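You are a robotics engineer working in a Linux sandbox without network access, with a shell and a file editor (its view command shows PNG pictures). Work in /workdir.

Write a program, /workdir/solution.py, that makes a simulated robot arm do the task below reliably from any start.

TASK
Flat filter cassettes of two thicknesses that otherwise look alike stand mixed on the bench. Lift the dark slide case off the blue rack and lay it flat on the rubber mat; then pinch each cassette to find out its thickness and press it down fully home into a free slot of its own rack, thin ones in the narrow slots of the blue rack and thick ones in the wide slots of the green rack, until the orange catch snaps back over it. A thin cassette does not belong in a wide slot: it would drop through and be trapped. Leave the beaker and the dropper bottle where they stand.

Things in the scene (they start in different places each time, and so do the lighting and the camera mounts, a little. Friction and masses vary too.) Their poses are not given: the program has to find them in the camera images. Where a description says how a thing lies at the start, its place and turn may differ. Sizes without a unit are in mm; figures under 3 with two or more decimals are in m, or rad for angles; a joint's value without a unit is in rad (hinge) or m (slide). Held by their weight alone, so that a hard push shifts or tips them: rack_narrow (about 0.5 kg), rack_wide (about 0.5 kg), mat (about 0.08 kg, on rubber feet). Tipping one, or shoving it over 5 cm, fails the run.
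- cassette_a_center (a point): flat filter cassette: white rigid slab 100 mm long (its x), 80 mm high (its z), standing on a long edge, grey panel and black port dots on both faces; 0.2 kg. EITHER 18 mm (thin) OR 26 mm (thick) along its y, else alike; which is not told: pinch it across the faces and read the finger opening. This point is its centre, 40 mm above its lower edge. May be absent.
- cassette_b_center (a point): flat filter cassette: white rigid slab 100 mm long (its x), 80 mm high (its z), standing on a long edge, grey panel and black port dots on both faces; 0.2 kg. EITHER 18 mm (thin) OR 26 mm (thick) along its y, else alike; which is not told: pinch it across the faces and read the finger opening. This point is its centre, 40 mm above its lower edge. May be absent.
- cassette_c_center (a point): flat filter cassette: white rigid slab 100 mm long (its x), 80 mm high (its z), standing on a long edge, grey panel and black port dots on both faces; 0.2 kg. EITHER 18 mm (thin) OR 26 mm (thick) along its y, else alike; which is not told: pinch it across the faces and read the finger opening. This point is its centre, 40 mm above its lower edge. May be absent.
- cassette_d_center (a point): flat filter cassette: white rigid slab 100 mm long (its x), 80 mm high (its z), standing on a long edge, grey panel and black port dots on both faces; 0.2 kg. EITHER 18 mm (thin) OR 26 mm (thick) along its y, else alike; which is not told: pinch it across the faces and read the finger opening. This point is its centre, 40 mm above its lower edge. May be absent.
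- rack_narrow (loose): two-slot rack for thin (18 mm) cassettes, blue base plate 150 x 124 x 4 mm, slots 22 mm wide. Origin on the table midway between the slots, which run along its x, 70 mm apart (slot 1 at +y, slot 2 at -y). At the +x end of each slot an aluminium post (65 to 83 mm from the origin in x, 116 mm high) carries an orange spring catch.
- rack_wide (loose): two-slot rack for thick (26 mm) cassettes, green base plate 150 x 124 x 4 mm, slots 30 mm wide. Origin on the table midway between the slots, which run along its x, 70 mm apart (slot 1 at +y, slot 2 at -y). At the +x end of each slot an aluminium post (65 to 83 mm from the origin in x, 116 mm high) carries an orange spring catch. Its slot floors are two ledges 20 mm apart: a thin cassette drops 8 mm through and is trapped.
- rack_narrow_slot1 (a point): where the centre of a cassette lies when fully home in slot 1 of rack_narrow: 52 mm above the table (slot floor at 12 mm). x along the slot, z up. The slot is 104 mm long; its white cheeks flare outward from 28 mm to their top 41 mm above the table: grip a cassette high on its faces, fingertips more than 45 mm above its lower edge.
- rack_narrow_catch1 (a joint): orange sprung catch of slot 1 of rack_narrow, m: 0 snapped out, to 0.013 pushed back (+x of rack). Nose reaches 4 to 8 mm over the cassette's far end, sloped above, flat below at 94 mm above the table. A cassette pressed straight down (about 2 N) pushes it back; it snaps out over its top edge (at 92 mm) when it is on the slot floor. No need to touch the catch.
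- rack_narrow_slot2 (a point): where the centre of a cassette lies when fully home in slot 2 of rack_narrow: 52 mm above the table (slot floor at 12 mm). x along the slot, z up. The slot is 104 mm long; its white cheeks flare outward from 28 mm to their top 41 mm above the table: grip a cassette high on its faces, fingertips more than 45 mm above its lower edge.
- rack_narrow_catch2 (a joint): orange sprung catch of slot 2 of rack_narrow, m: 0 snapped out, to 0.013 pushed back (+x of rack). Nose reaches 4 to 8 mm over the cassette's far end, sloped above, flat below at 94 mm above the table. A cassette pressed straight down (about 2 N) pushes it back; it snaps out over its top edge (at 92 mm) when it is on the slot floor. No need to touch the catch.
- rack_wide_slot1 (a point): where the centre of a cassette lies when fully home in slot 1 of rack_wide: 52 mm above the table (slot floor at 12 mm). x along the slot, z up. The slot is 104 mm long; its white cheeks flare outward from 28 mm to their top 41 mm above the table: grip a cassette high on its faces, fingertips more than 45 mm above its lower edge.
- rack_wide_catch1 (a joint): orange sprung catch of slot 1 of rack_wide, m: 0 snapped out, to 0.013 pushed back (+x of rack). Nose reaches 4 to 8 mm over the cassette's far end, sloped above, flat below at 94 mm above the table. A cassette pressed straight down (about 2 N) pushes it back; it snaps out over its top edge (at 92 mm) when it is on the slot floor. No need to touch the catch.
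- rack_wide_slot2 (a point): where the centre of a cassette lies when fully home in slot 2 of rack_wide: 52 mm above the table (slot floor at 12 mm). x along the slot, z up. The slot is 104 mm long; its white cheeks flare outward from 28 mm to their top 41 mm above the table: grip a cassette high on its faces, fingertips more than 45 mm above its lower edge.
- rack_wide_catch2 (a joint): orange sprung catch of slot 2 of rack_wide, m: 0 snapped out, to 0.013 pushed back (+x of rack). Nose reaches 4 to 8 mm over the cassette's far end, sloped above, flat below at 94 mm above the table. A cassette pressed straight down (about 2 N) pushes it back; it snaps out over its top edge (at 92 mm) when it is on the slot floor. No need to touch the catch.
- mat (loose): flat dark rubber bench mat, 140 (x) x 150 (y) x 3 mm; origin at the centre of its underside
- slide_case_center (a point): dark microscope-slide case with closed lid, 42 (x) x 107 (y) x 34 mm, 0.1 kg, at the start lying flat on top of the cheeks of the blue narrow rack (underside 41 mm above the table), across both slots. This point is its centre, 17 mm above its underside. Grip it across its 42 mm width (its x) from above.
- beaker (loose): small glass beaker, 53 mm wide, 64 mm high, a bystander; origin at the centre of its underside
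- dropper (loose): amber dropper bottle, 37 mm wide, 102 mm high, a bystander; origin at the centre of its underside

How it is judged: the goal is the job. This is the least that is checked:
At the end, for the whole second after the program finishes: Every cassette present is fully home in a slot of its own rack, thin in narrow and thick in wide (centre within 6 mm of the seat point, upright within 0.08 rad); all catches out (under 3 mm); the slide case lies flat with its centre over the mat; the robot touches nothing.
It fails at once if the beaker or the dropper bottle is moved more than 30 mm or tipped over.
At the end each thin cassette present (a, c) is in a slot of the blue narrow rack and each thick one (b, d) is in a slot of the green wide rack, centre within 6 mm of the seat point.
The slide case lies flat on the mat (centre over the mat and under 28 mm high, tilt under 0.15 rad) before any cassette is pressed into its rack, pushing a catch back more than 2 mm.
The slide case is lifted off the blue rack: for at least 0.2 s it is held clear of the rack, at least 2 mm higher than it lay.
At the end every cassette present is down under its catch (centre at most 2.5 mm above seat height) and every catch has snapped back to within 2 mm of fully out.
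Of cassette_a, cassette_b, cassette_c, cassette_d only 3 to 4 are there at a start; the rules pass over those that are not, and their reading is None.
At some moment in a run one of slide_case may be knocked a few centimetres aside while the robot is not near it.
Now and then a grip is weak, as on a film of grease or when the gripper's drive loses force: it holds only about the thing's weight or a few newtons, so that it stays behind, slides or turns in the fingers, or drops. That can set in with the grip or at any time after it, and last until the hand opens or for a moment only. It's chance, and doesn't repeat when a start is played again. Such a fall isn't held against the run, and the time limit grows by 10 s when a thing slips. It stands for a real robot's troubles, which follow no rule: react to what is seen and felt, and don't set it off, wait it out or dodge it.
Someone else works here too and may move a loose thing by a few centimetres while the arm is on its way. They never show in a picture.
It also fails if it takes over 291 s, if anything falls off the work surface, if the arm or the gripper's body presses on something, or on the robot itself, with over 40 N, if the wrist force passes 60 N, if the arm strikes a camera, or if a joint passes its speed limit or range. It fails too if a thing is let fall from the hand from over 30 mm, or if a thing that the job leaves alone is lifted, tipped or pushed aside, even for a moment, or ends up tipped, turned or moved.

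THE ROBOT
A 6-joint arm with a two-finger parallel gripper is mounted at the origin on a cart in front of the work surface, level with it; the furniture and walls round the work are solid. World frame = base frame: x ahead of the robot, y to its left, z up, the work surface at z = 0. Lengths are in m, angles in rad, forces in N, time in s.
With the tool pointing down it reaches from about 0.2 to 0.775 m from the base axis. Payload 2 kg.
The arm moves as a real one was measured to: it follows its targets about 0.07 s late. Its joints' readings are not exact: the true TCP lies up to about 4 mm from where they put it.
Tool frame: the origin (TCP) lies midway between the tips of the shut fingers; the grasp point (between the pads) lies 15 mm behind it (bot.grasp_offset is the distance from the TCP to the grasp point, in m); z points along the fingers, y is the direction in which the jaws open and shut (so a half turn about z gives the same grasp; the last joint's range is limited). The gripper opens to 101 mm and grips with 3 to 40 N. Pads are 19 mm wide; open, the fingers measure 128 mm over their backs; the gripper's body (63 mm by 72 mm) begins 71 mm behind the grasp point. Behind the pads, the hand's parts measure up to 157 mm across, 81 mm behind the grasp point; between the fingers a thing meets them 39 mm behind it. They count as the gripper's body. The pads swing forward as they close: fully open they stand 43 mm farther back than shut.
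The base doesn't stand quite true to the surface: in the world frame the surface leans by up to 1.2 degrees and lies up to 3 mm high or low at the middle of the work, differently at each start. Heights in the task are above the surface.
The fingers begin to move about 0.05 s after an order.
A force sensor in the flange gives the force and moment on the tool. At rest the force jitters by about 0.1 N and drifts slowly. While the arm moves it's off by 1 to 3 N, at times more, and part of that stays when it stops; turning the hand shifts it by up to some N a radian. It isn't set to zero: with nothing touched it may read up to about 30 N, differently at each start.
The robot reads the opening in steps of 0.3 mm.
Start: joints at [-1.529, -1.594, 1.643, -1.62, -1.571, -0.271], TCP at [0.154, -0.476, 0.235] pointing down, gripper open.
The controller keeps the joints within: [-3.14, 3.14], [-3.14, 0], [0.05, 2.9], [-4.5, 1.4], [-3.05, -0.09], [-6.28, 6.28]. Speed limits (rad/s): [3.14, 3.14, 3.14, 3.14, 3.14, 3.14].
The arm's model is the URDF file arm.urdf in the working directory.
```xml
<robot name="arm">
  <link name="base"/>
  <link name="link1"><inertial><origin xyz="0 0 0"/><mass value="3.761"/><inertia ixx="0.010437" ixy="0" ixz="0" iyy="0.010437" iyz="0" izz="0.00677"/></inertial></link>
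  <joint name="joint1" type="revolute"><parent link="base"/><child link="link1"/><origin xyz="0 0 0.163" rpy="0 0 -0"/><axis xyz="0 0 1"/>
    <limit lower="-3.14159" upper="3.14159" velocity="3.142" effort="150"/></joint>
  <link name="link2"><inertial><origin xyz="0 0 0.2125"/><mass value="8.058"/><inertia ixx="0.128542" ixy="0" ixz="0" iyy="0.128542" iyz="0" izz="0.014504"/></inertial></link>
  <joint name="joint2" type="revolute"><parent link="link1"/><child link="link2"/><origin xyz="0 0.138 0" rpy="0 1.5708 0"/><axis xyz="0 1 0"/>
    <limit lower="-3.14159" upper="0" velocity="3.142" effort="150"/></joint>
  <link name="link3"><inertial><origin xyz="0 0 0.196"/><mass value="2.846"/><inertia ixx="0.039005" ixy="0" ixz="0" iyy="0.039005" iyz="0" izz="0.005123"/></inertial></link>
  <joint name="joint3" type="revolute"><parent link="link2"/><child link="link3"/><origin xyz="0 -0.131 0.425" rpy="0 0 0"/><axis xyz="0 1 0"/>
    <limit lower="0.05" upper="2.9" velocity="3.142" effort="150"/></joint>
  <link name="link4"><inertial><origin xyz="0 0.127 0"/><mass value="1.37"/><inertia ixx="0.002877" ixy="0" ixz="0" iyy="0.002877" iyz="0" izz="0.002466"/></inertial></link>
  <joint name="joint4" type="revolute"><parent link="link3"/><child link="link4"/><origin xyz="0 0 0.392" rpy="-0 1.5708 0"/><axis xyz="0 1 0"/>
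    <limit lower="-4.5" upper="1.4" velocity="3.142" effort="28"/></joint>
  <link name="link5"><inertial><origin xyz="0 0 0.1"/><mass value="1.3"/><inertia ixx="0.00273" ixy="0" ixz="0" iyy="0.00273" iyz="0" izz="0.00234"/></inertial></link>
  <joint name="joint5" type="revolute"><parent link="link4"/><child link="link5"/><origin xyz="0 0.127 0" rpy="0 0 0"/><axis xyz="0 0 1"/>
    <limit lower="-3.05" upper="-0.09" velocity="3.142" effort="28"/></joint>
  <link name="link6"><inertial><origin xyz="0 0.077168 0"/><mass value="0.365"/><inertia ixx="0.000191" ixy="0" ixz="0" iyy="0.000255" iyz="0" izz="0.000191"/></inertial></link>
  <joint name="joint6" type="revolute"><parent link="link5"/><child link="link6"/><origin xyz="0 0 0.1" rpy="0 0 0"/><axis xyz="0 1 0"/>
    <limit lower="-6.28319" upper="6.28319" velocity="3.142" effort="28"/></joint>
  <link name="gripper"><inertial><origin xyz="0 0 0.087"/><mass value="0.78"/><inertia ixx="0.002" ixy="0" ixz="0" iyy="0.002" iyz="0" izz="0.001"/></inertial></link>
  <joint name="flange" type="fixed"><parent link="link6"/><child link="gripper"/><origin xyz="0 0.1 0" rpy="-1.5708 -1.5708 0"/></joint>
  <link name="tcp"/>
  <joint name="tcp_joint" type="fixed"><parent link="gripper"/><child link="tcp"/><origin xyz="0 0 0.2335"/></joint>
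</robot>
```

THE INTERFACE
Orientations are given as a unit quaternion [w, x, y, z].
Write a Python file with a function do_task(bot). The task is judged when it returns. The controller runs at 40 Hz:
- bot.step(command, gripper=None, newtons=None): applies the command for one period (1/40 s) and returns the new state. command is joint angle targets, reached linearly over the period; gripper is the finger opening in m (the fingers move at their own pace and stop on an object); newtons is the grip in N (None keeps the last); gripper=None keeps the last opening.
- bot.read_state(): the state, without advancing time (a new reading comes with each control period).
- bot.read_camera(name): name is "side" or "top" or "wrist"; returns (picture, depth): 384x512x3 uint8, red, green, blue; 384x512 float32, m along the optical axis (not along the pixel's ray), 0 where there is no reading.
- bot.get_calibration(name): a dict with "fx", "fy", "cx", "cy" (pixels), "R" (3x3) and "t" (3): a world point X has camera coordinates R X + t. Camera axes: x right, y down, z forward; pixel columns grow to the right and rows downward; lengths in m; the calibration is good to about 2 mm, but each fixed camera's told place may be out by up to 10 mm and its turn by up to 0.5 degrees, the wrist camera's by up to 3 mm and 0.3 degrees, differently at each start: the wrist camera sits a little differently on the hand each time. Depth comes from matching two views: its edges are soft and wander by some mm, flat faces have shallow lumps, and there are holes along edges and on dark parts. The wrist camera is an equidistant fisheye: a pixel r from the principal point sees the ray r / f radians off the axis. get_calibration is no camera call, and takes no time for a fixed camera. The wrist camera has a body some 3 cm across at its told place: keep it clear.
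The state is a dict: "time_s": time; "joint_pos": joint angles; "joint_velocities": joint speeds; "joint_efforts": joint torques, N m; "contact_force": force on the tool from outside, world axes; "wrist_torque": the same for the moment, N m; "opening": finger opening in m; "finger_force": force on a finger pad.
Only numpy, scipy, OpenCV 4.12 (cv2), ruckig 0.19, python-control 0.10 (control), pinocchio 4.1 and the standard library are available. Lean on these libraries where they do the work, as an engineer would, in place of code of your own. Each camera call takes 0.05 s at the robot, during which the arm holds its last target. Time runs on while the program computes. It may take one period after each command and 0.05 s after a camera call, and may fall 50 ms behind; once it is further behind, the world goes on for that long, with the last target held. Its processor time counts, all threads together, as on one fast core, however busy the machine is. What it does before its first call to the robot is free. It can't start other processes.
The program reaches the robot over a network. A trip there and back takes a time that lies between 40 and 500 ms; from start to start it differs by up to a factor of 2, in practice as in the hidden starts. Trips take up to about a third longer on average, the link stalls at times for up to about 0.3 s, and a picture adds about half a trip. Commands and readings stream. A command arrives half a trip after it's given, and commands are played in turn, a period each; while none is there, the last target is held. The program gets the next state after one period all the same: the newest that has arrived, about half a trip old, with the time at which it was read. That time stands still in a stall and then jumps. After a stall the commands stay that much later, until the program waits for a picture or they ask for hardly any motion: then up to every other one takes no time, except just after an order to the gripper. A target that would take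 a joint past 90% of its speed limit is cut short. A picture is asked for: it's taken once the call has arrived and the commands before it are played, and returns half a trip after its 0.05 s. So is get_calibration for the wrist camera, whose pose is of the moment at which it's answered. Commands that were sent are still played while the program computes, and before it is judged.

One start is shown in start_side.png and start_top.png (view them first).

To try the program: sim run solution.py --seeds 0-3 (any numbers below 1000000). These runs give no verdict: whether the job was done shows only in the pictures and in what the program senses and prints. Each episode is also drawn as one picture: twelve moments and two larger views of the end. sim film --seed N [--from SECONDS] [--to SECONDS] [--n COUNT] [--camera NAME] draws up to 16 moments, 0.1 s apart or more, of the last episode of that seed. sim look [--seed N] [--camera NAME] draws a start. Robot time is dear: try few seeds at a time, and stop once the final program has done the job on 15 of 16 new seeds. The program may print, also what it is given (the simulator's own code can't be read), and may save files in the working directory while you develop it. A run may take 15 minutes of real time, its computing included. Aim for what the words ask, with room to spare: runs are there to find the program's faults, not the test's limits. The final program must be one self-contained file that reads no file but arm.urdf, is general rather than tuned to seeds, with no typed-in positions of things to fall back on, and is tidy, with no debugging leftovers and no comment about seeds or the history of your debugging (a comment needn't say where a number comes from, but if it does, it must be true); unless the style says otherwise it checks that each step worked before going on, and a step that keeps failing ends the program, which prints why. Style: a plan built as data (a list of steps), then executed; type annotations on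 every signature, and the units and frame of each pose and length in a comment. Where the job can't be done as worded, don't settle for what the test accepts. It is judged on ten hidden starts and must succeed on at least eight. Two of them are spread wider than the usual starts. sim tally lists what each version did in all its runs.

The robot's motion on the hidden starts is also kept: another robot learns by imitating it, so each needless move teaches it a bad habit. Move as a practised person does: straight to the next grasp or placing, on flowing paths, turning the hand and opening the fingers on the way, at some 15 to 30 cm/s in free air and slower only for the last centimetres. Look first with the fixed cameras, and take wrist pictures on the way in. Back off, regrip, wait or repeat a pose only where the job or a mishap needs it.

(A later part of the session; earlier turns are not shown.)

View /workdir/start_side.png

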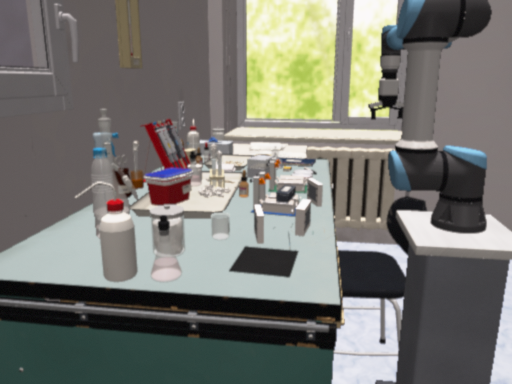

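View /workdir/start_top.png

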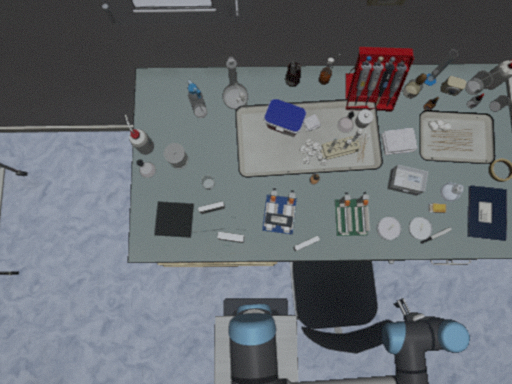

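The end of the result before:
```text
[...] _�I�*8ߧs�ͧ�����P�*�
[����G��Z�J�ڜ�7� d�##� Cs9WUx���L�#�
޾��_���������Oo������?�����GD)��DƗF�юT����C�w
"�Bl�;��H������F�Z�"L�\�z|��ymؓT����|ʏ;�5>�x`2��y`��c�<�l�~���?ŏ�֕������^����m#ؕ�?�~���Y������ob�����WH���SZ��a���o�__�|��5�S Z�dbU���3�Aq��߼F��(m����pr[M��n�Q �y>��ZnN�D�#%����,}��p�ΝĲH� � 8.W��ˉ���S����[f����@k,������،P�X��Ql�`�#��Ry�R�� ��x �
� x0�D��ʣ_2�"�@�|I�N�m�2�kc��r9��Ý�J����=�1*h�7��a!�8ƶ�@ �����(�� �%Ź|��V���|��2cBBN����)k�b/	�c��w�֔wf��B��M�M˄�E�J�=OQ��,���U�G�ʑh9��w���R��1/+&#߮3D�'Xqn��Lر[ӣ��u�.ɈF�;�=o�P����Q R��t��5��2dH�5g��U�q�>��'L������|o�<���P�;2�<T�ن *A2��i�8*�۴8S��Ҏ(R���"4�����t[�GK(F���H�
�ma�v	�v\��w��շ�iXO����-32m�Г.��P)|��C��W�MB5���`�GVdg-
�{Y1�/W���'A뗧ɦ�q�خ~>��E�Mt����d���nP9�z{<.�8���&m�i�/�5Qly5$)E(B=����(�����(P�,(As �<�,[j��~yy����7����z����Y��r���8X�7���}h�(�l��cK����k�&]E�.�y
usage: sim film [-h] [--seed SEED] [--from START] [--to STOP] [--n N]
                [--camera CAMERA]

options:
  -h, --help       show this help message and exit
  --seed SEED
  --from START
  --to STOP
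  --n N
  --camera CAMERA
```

```bash
cd /workdir; ls -d /tmp/bash_jobs*/ ; for f in $(grep -alE "\b21[12]\b" /tmp/bash_jobs*/*/stdout 2>/dev/null); do if grep -aq "Done:" $f && [ $(wc -c <$f) -lt 20000 ]; then echo == $f; cut -c1-400 $f; fi; done | head -150; ls -t pics | head -30
```

```text
/tmp/bash_jobs.1000/
v.png
film_77_215.png
film_77_214.png
film_77_213.png
film_77_212.png
film_77_211.png
film_77_210.png
film_77_209.png
film_77_208.png
e1.png
film_69_207.png
film_69_206.png
film_69_205.png
film_69_204.png
film_69_203.png
film_69_202.png
film_69_201.png
film_69_200.png
part_5_106.png
film_61_107.png
film_61_106.png
film_61_105.png
film_61_104.png
film_61_103.png
film_61_102.png
film_61_101.png
film_61_100.png
film_53_19.png
film_53_18.png
film_53_17.png
```

View /workdir/pics/film_77_212.png

View /workdir/pics/film_69_207.png

```bash
cd /workdir; cat dev/logged.py; cat dev/pl.py; cat dev/ends.py; python -c "
import cv2
print(cv2.imread('pics/film_69_207.png').shape)"
```

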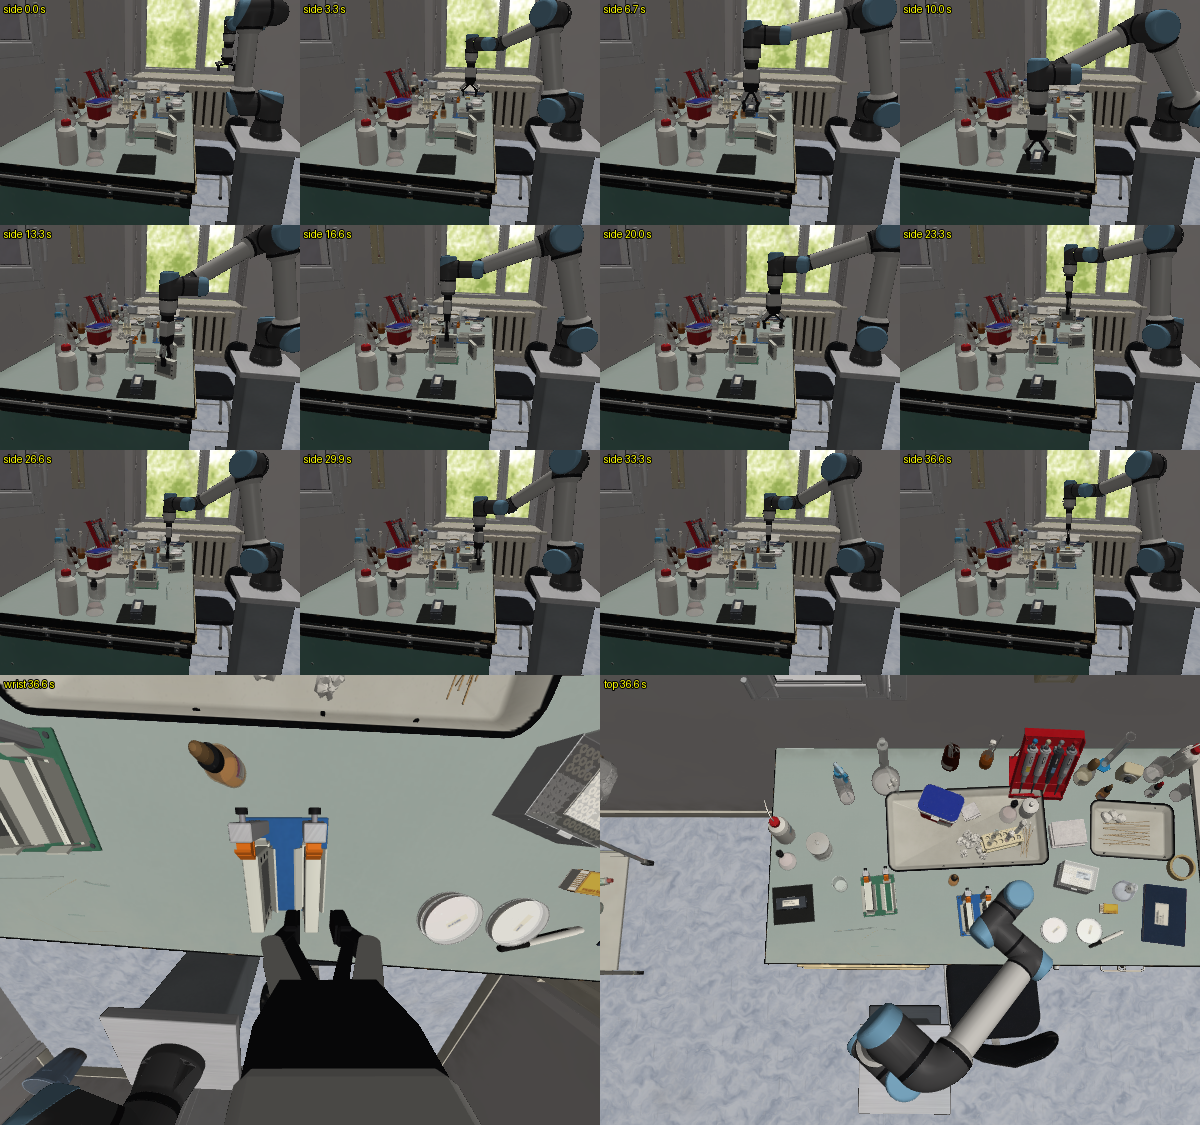

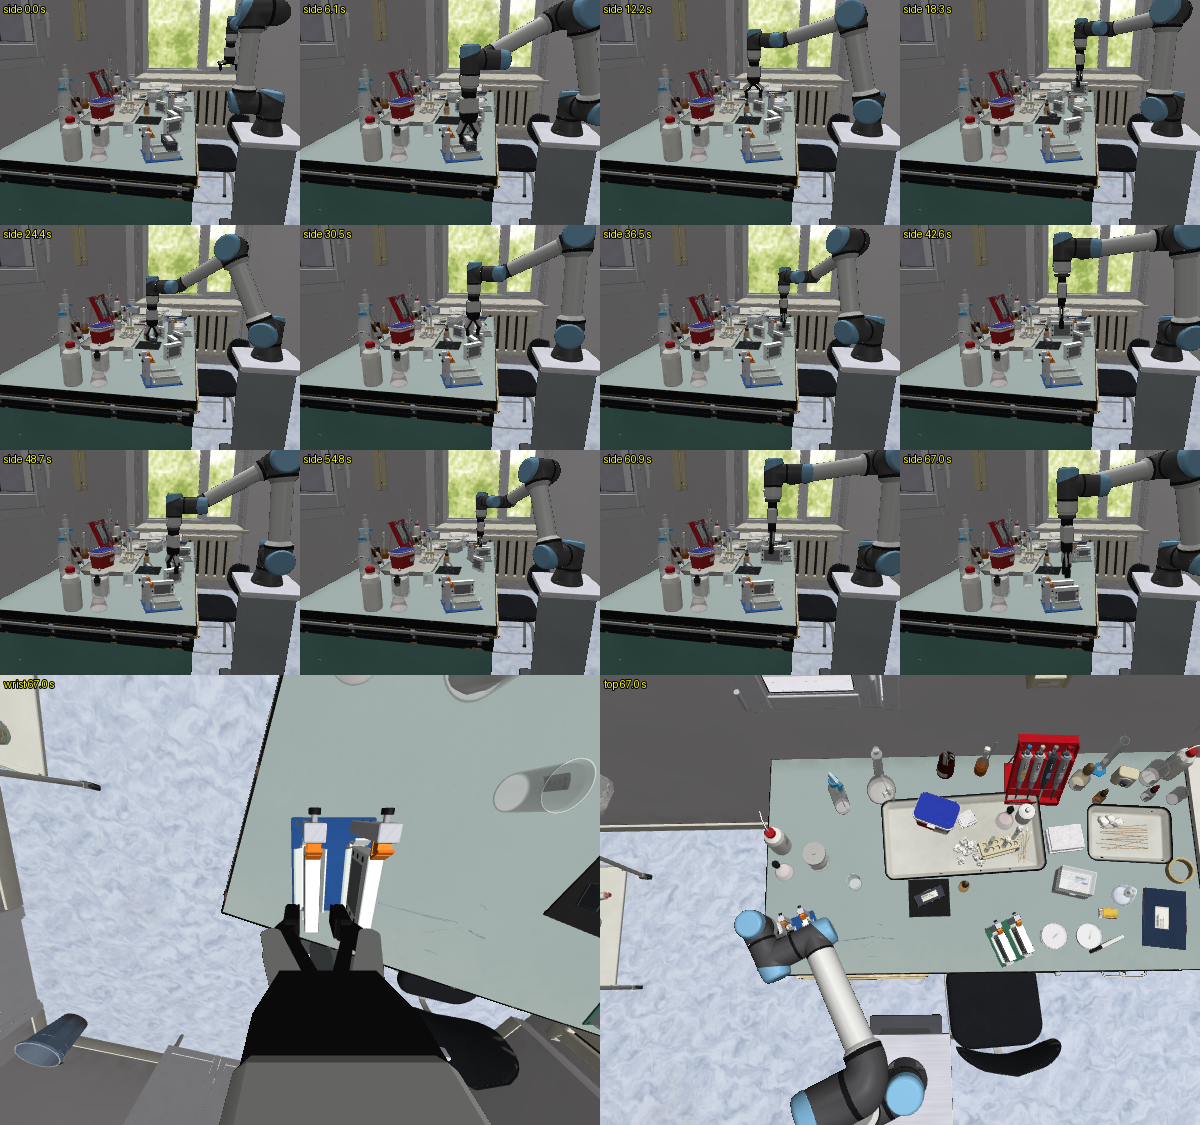

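```text
import sys,pickle,os,time,traceback,numpy as np
sys.path.insert(0,'/workdir')
import solution
np.set_printoptions(suppress=True,linewidth=200)
class W:
    def __init__(s,b): s.b=b;s.log=[];s.pics=[];s.cal={};s.grasp_offset=b.grasp_offset
    def step(s,q,gripper=None,newtons=None):
        r=s.b.step(q,gripper=gripper,newtons=newtons);s.log.append((np.array(q),gripper,newtons,r));return r
    def read_state(s): return s.b.read_state()
    def get_calibration(s,n): s.cal[n]=s.b.get_calibration(n);s.cal[n+'q']=s.b.read_state()['joint_pos'];return s.cal[n]
    def read_camera(s,n):
        r=s.b.read_camera(n);s.pics.append((n,*r,s.b.read_state()));return r
def do_task(bot):
    w=W(bot)
    try: solution.do_task(w)
    except Exception: print(traceback.format_exc())
    tag=int(abs(w.cal['top']['t'][0])*1e8)%100000;print('log',tag)
    pickle.dump((w.cal,w.log,w.pics[:45]),open(f'/workdir/data/run_{tag}.pkl','wb'))
import sys,pickle,numpy as np,cv2
sys.path.insert(0,'dev');from tour import fk
import matplotlib; matplotlib.use('Agg'); import matplotlib.pyplot as plt
cal,log,pics=pickle.load(open(f'data/run_{sys.argv[1]}.pkl','rb'))
t0,t1=(float(sys.argv[2]),float(sys.argv[3])) if len(sys.argv)>2 else (0,1e9)
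log=[l for l in log if t0<=l[3]['time_s']<=t1]
t=np.array([l[3]['time_s'] for l in log]);P=np.array([fk(l[3]['joint_pos'])[:3,3] for l in log]);C=np.array([fk(l[0])[:3,3] for l in log])
fig,a=plt.subplots(5,1,figsize=(20,14),sharex=True)
a[0].plot(t,P[:,2],t,C[:,2]);a[1].plot(t[1:],np.linalg.norm(np.diff(C,axis=0),axis=1)*40)
F=np.array([l[3]['contact_force'] for l in log]);a[2].plot(t,F-F[0]);a[3].plot(t,[l[3]['opening'] for l in log]);a[4].plot(t,[l[3]['finger_force'] for l in log])
for k in a:k.grid()
plt.tight_layout();plt.savefig('pics/v.png',dpi=90)
L=[cv2.putText(p[1][...,::-1].copy(),f"{p[3]['time_s']:.1f}",(5,25),0,.8,(0,255,255),2) for p in pics if t0<=p[3]['time_s']<=t1][:20]
while len(L)%4:L.append(L[0]*0)
cv2.imwrite('pics/v2.png',np.vstack([np.hstack(L[i:i+4]) for i in range(0,len(L),4)]))
import cv2,numpy as np,sys,glob
L=[]
for s in sys.argv[1:]:
    a=cv2.imread(sorted(glob.glob(f'pics/film_*_{s}.png'),key=lambda f:int(f.split('_')[1]))[-1])
    t=cv2.resize(a[825:1000,740:1080],None,fx=2,fy=2,interpolation=cv2.INTER_CUBIC);w=a[675:1025,150:450]
    L.append(cv2.putText(np.hstack([t,w]),s,(5,25),0,.8,(0,255,255),2))
cv2.imwrite('pics/v.png',np.vstack([np.hstack(L[i:i+2]) for i in range(0,len(L),2)]))
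(1125, 1200, 3)
```

```bash
cd /workdir; sim film --seed 207 --from 8 --to 32 --n 16 --camera top; sim film --seed 207 --from 8 --to 32 --n 16 --camera wrist; ls -t pics | head -3
```

```text
picture: /workdir/pics/part_6_207.png
picture: /workdir/pics/part_7_207.png
part_7_207.png
part_6_207.png
v.png
```

View /workdir/pics/part_6_207.png

View /workdir/pics/part_7_207.png

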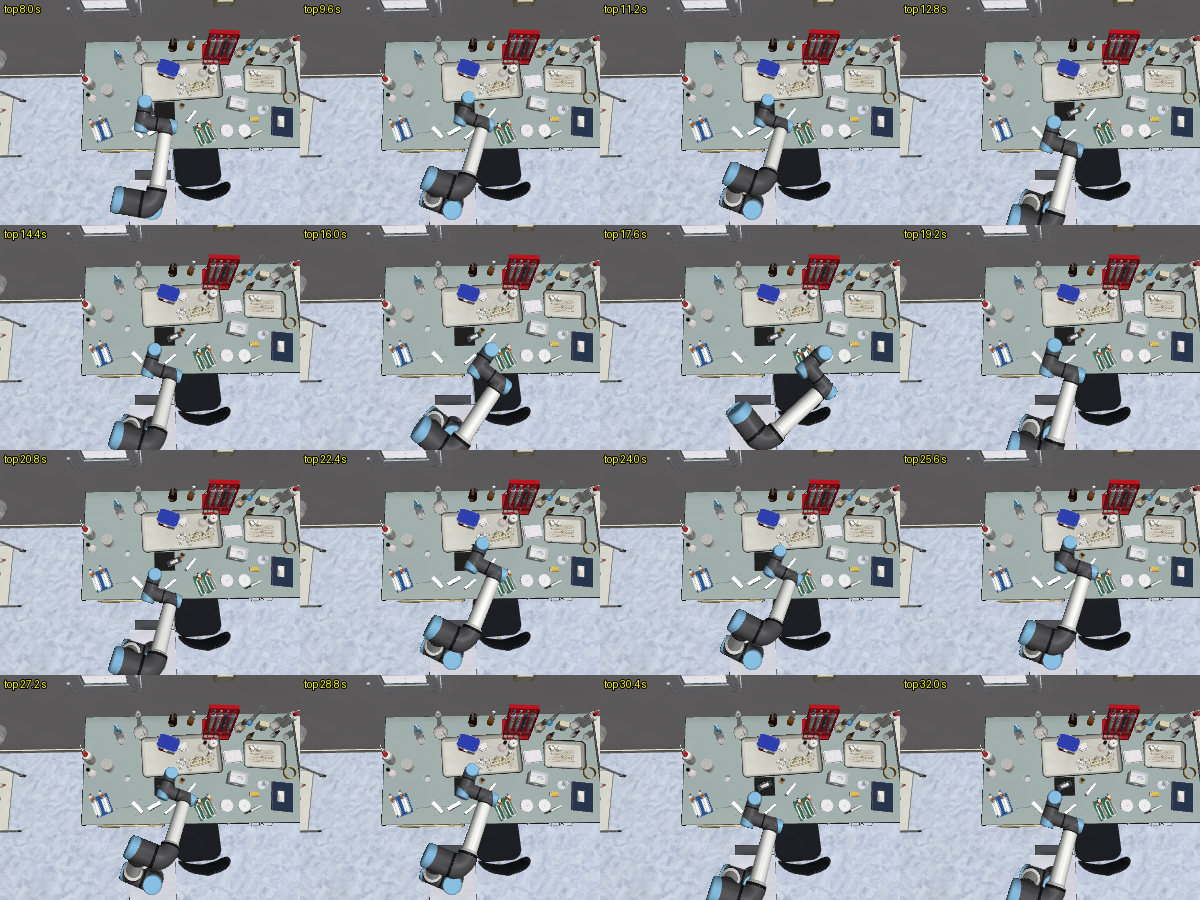

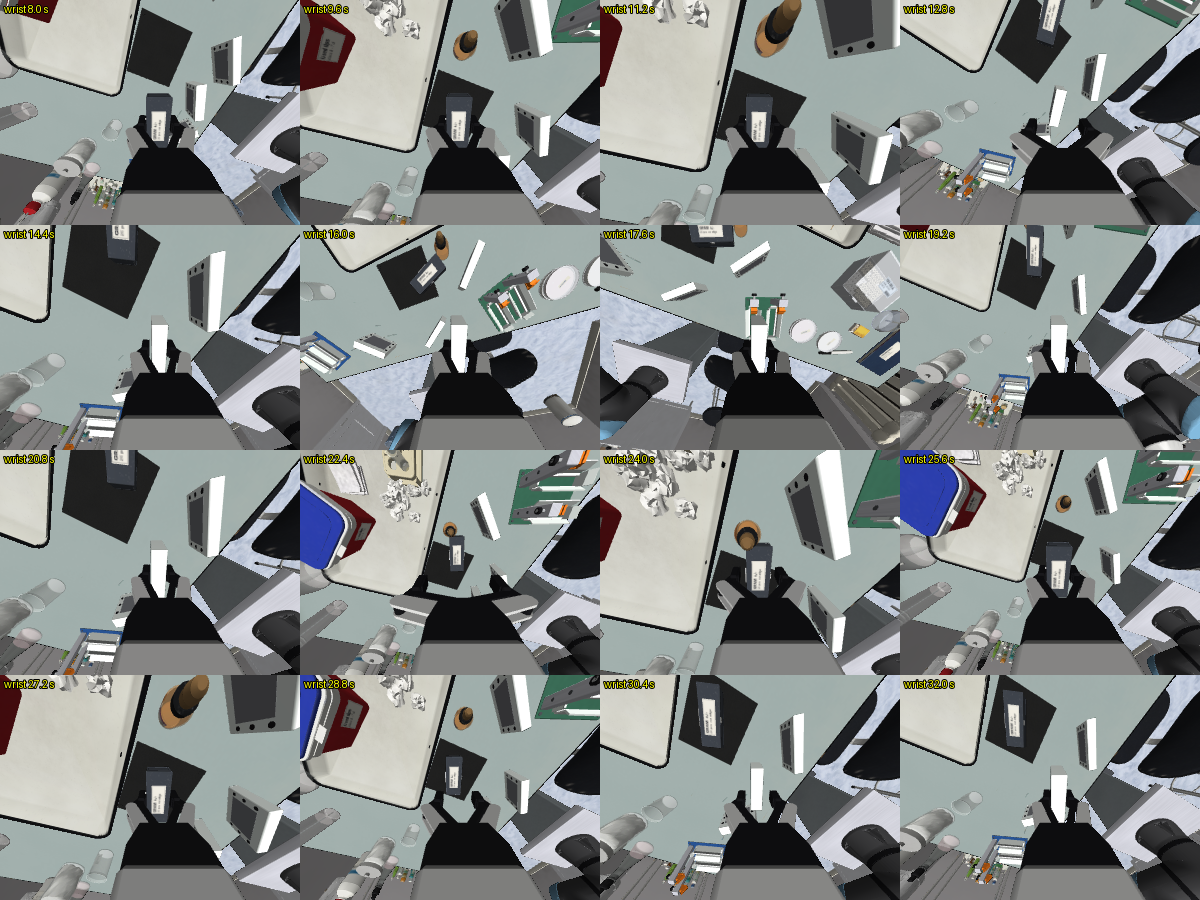

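```bash
cd /workdir; for t in 0 13.5 17.6 67; do sim film --seed 207 --from $t --to $t --n 1 --camera top; done; sim film --seed 212 --from 8.5 --to 36 --n 16 --camera wrist; python -c "
import cv2,glob
for f in sorted(glob.glob('pics/part_*_207.png')):print(f,cv2.imread(f).shape)"
```

```text
picture: /workdir/pics/part_8_207.png
picture: /workdir/pics/part_9_207.png
picture: /workdir/pics/part_10_207.png
picture: /workdir/pics/part_11_207.png
picture: /workdir/pics/part_12_212.png
pics/part_10_207.png (450, 1200, 3)
pics/part_11_207.png (450, 1200, 3)
pics/part_6_207.png (900, 1200, 3)
pics/part_7_207.png (900, 1200, 3)
pics/part_8_207.png (450, 1200, 3)
pics/part_9_207.png (450, 1200, 3)
```

```bash
cd /workdir; python -c "
import cv2,numpy as np
L=[]
for k in (8,9,10,11):
    a=cv2.imread(f'pics/part_{k}_207.png')[:, :600]
    c=a[195:230,345:382]
    h=cv2.cvtColor(c,cv2.COLOR_BGR2HSV).astype(float)
    w=np.clip(c[...,2].astype(float)-c[...,0]-15,0,None)
    ys,xs=np.mgrid[:w.shape[0],:w.shape[1]]
    print(k,(w*xs).sum()/w.sum(),(w*ys).sum()/w.sum(),w.sum())
    L.append(cv2.resize(a[185:255,300:390],None,fx=4,fy=4,interpolation=cv2.INTER_CUBIC))
cv2.imwrite('pics/v.png',np.hstack(L))"
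```

View /workdir/pics/v.png

View /workdir/pics/part_12_212.png

```text
8 17.49121504578075 16.99430833951992 4041.0
9 18.216943784639746 16.902348904724203 3789.0
10 18.216943784639746 16.902348904724203 3789.0
11 18.04232804232804 16.984882842025698 3969.0
```

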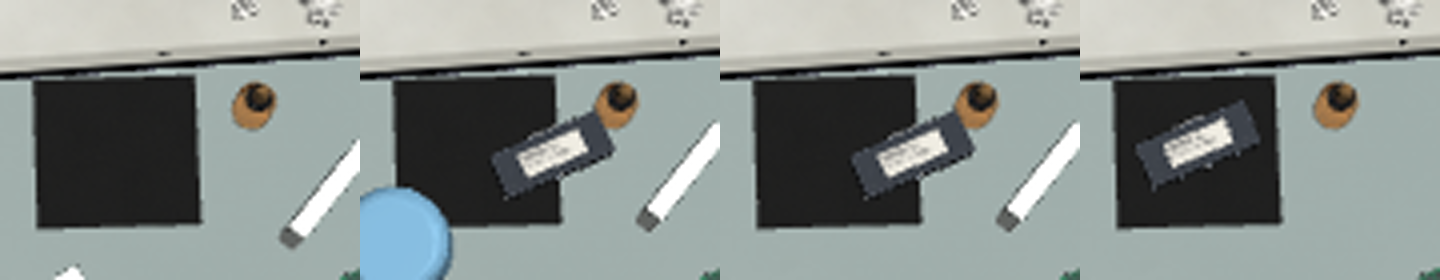

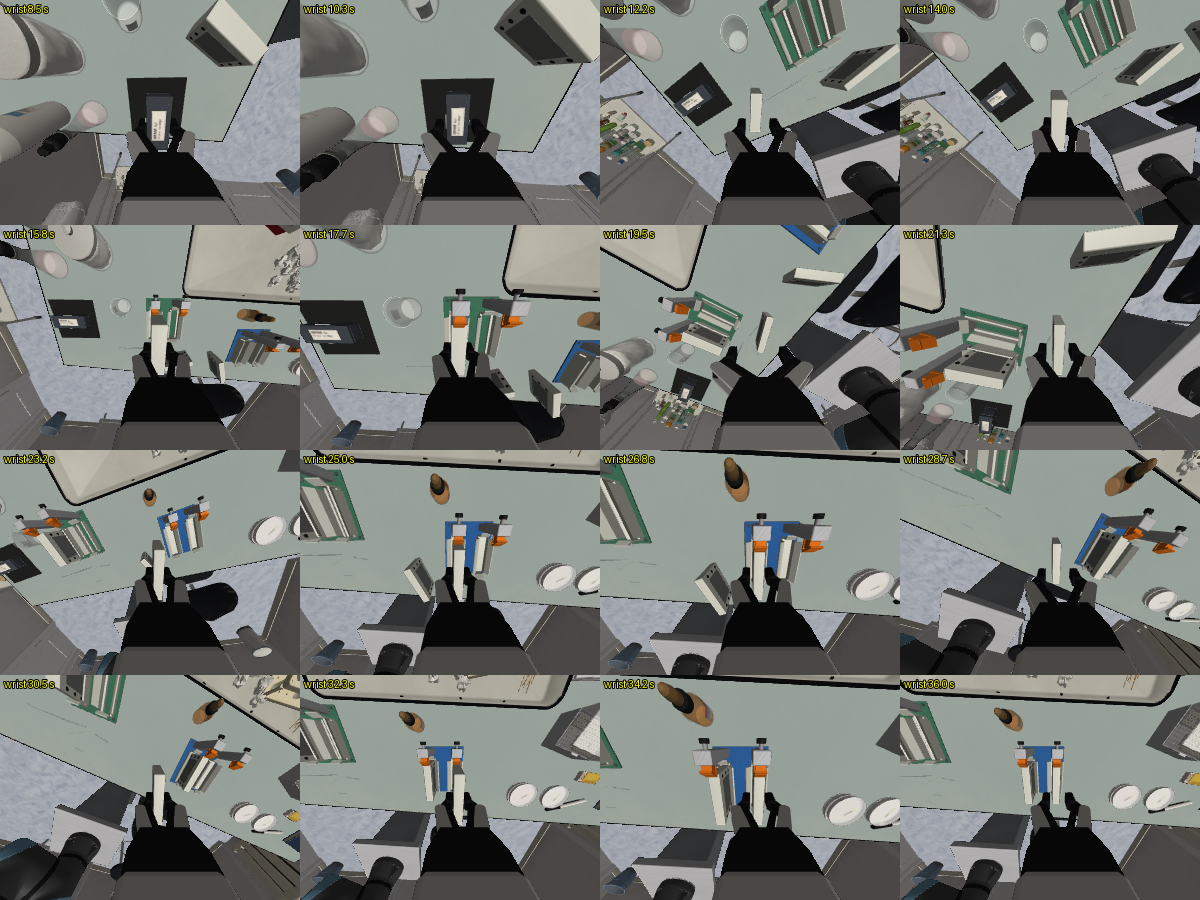

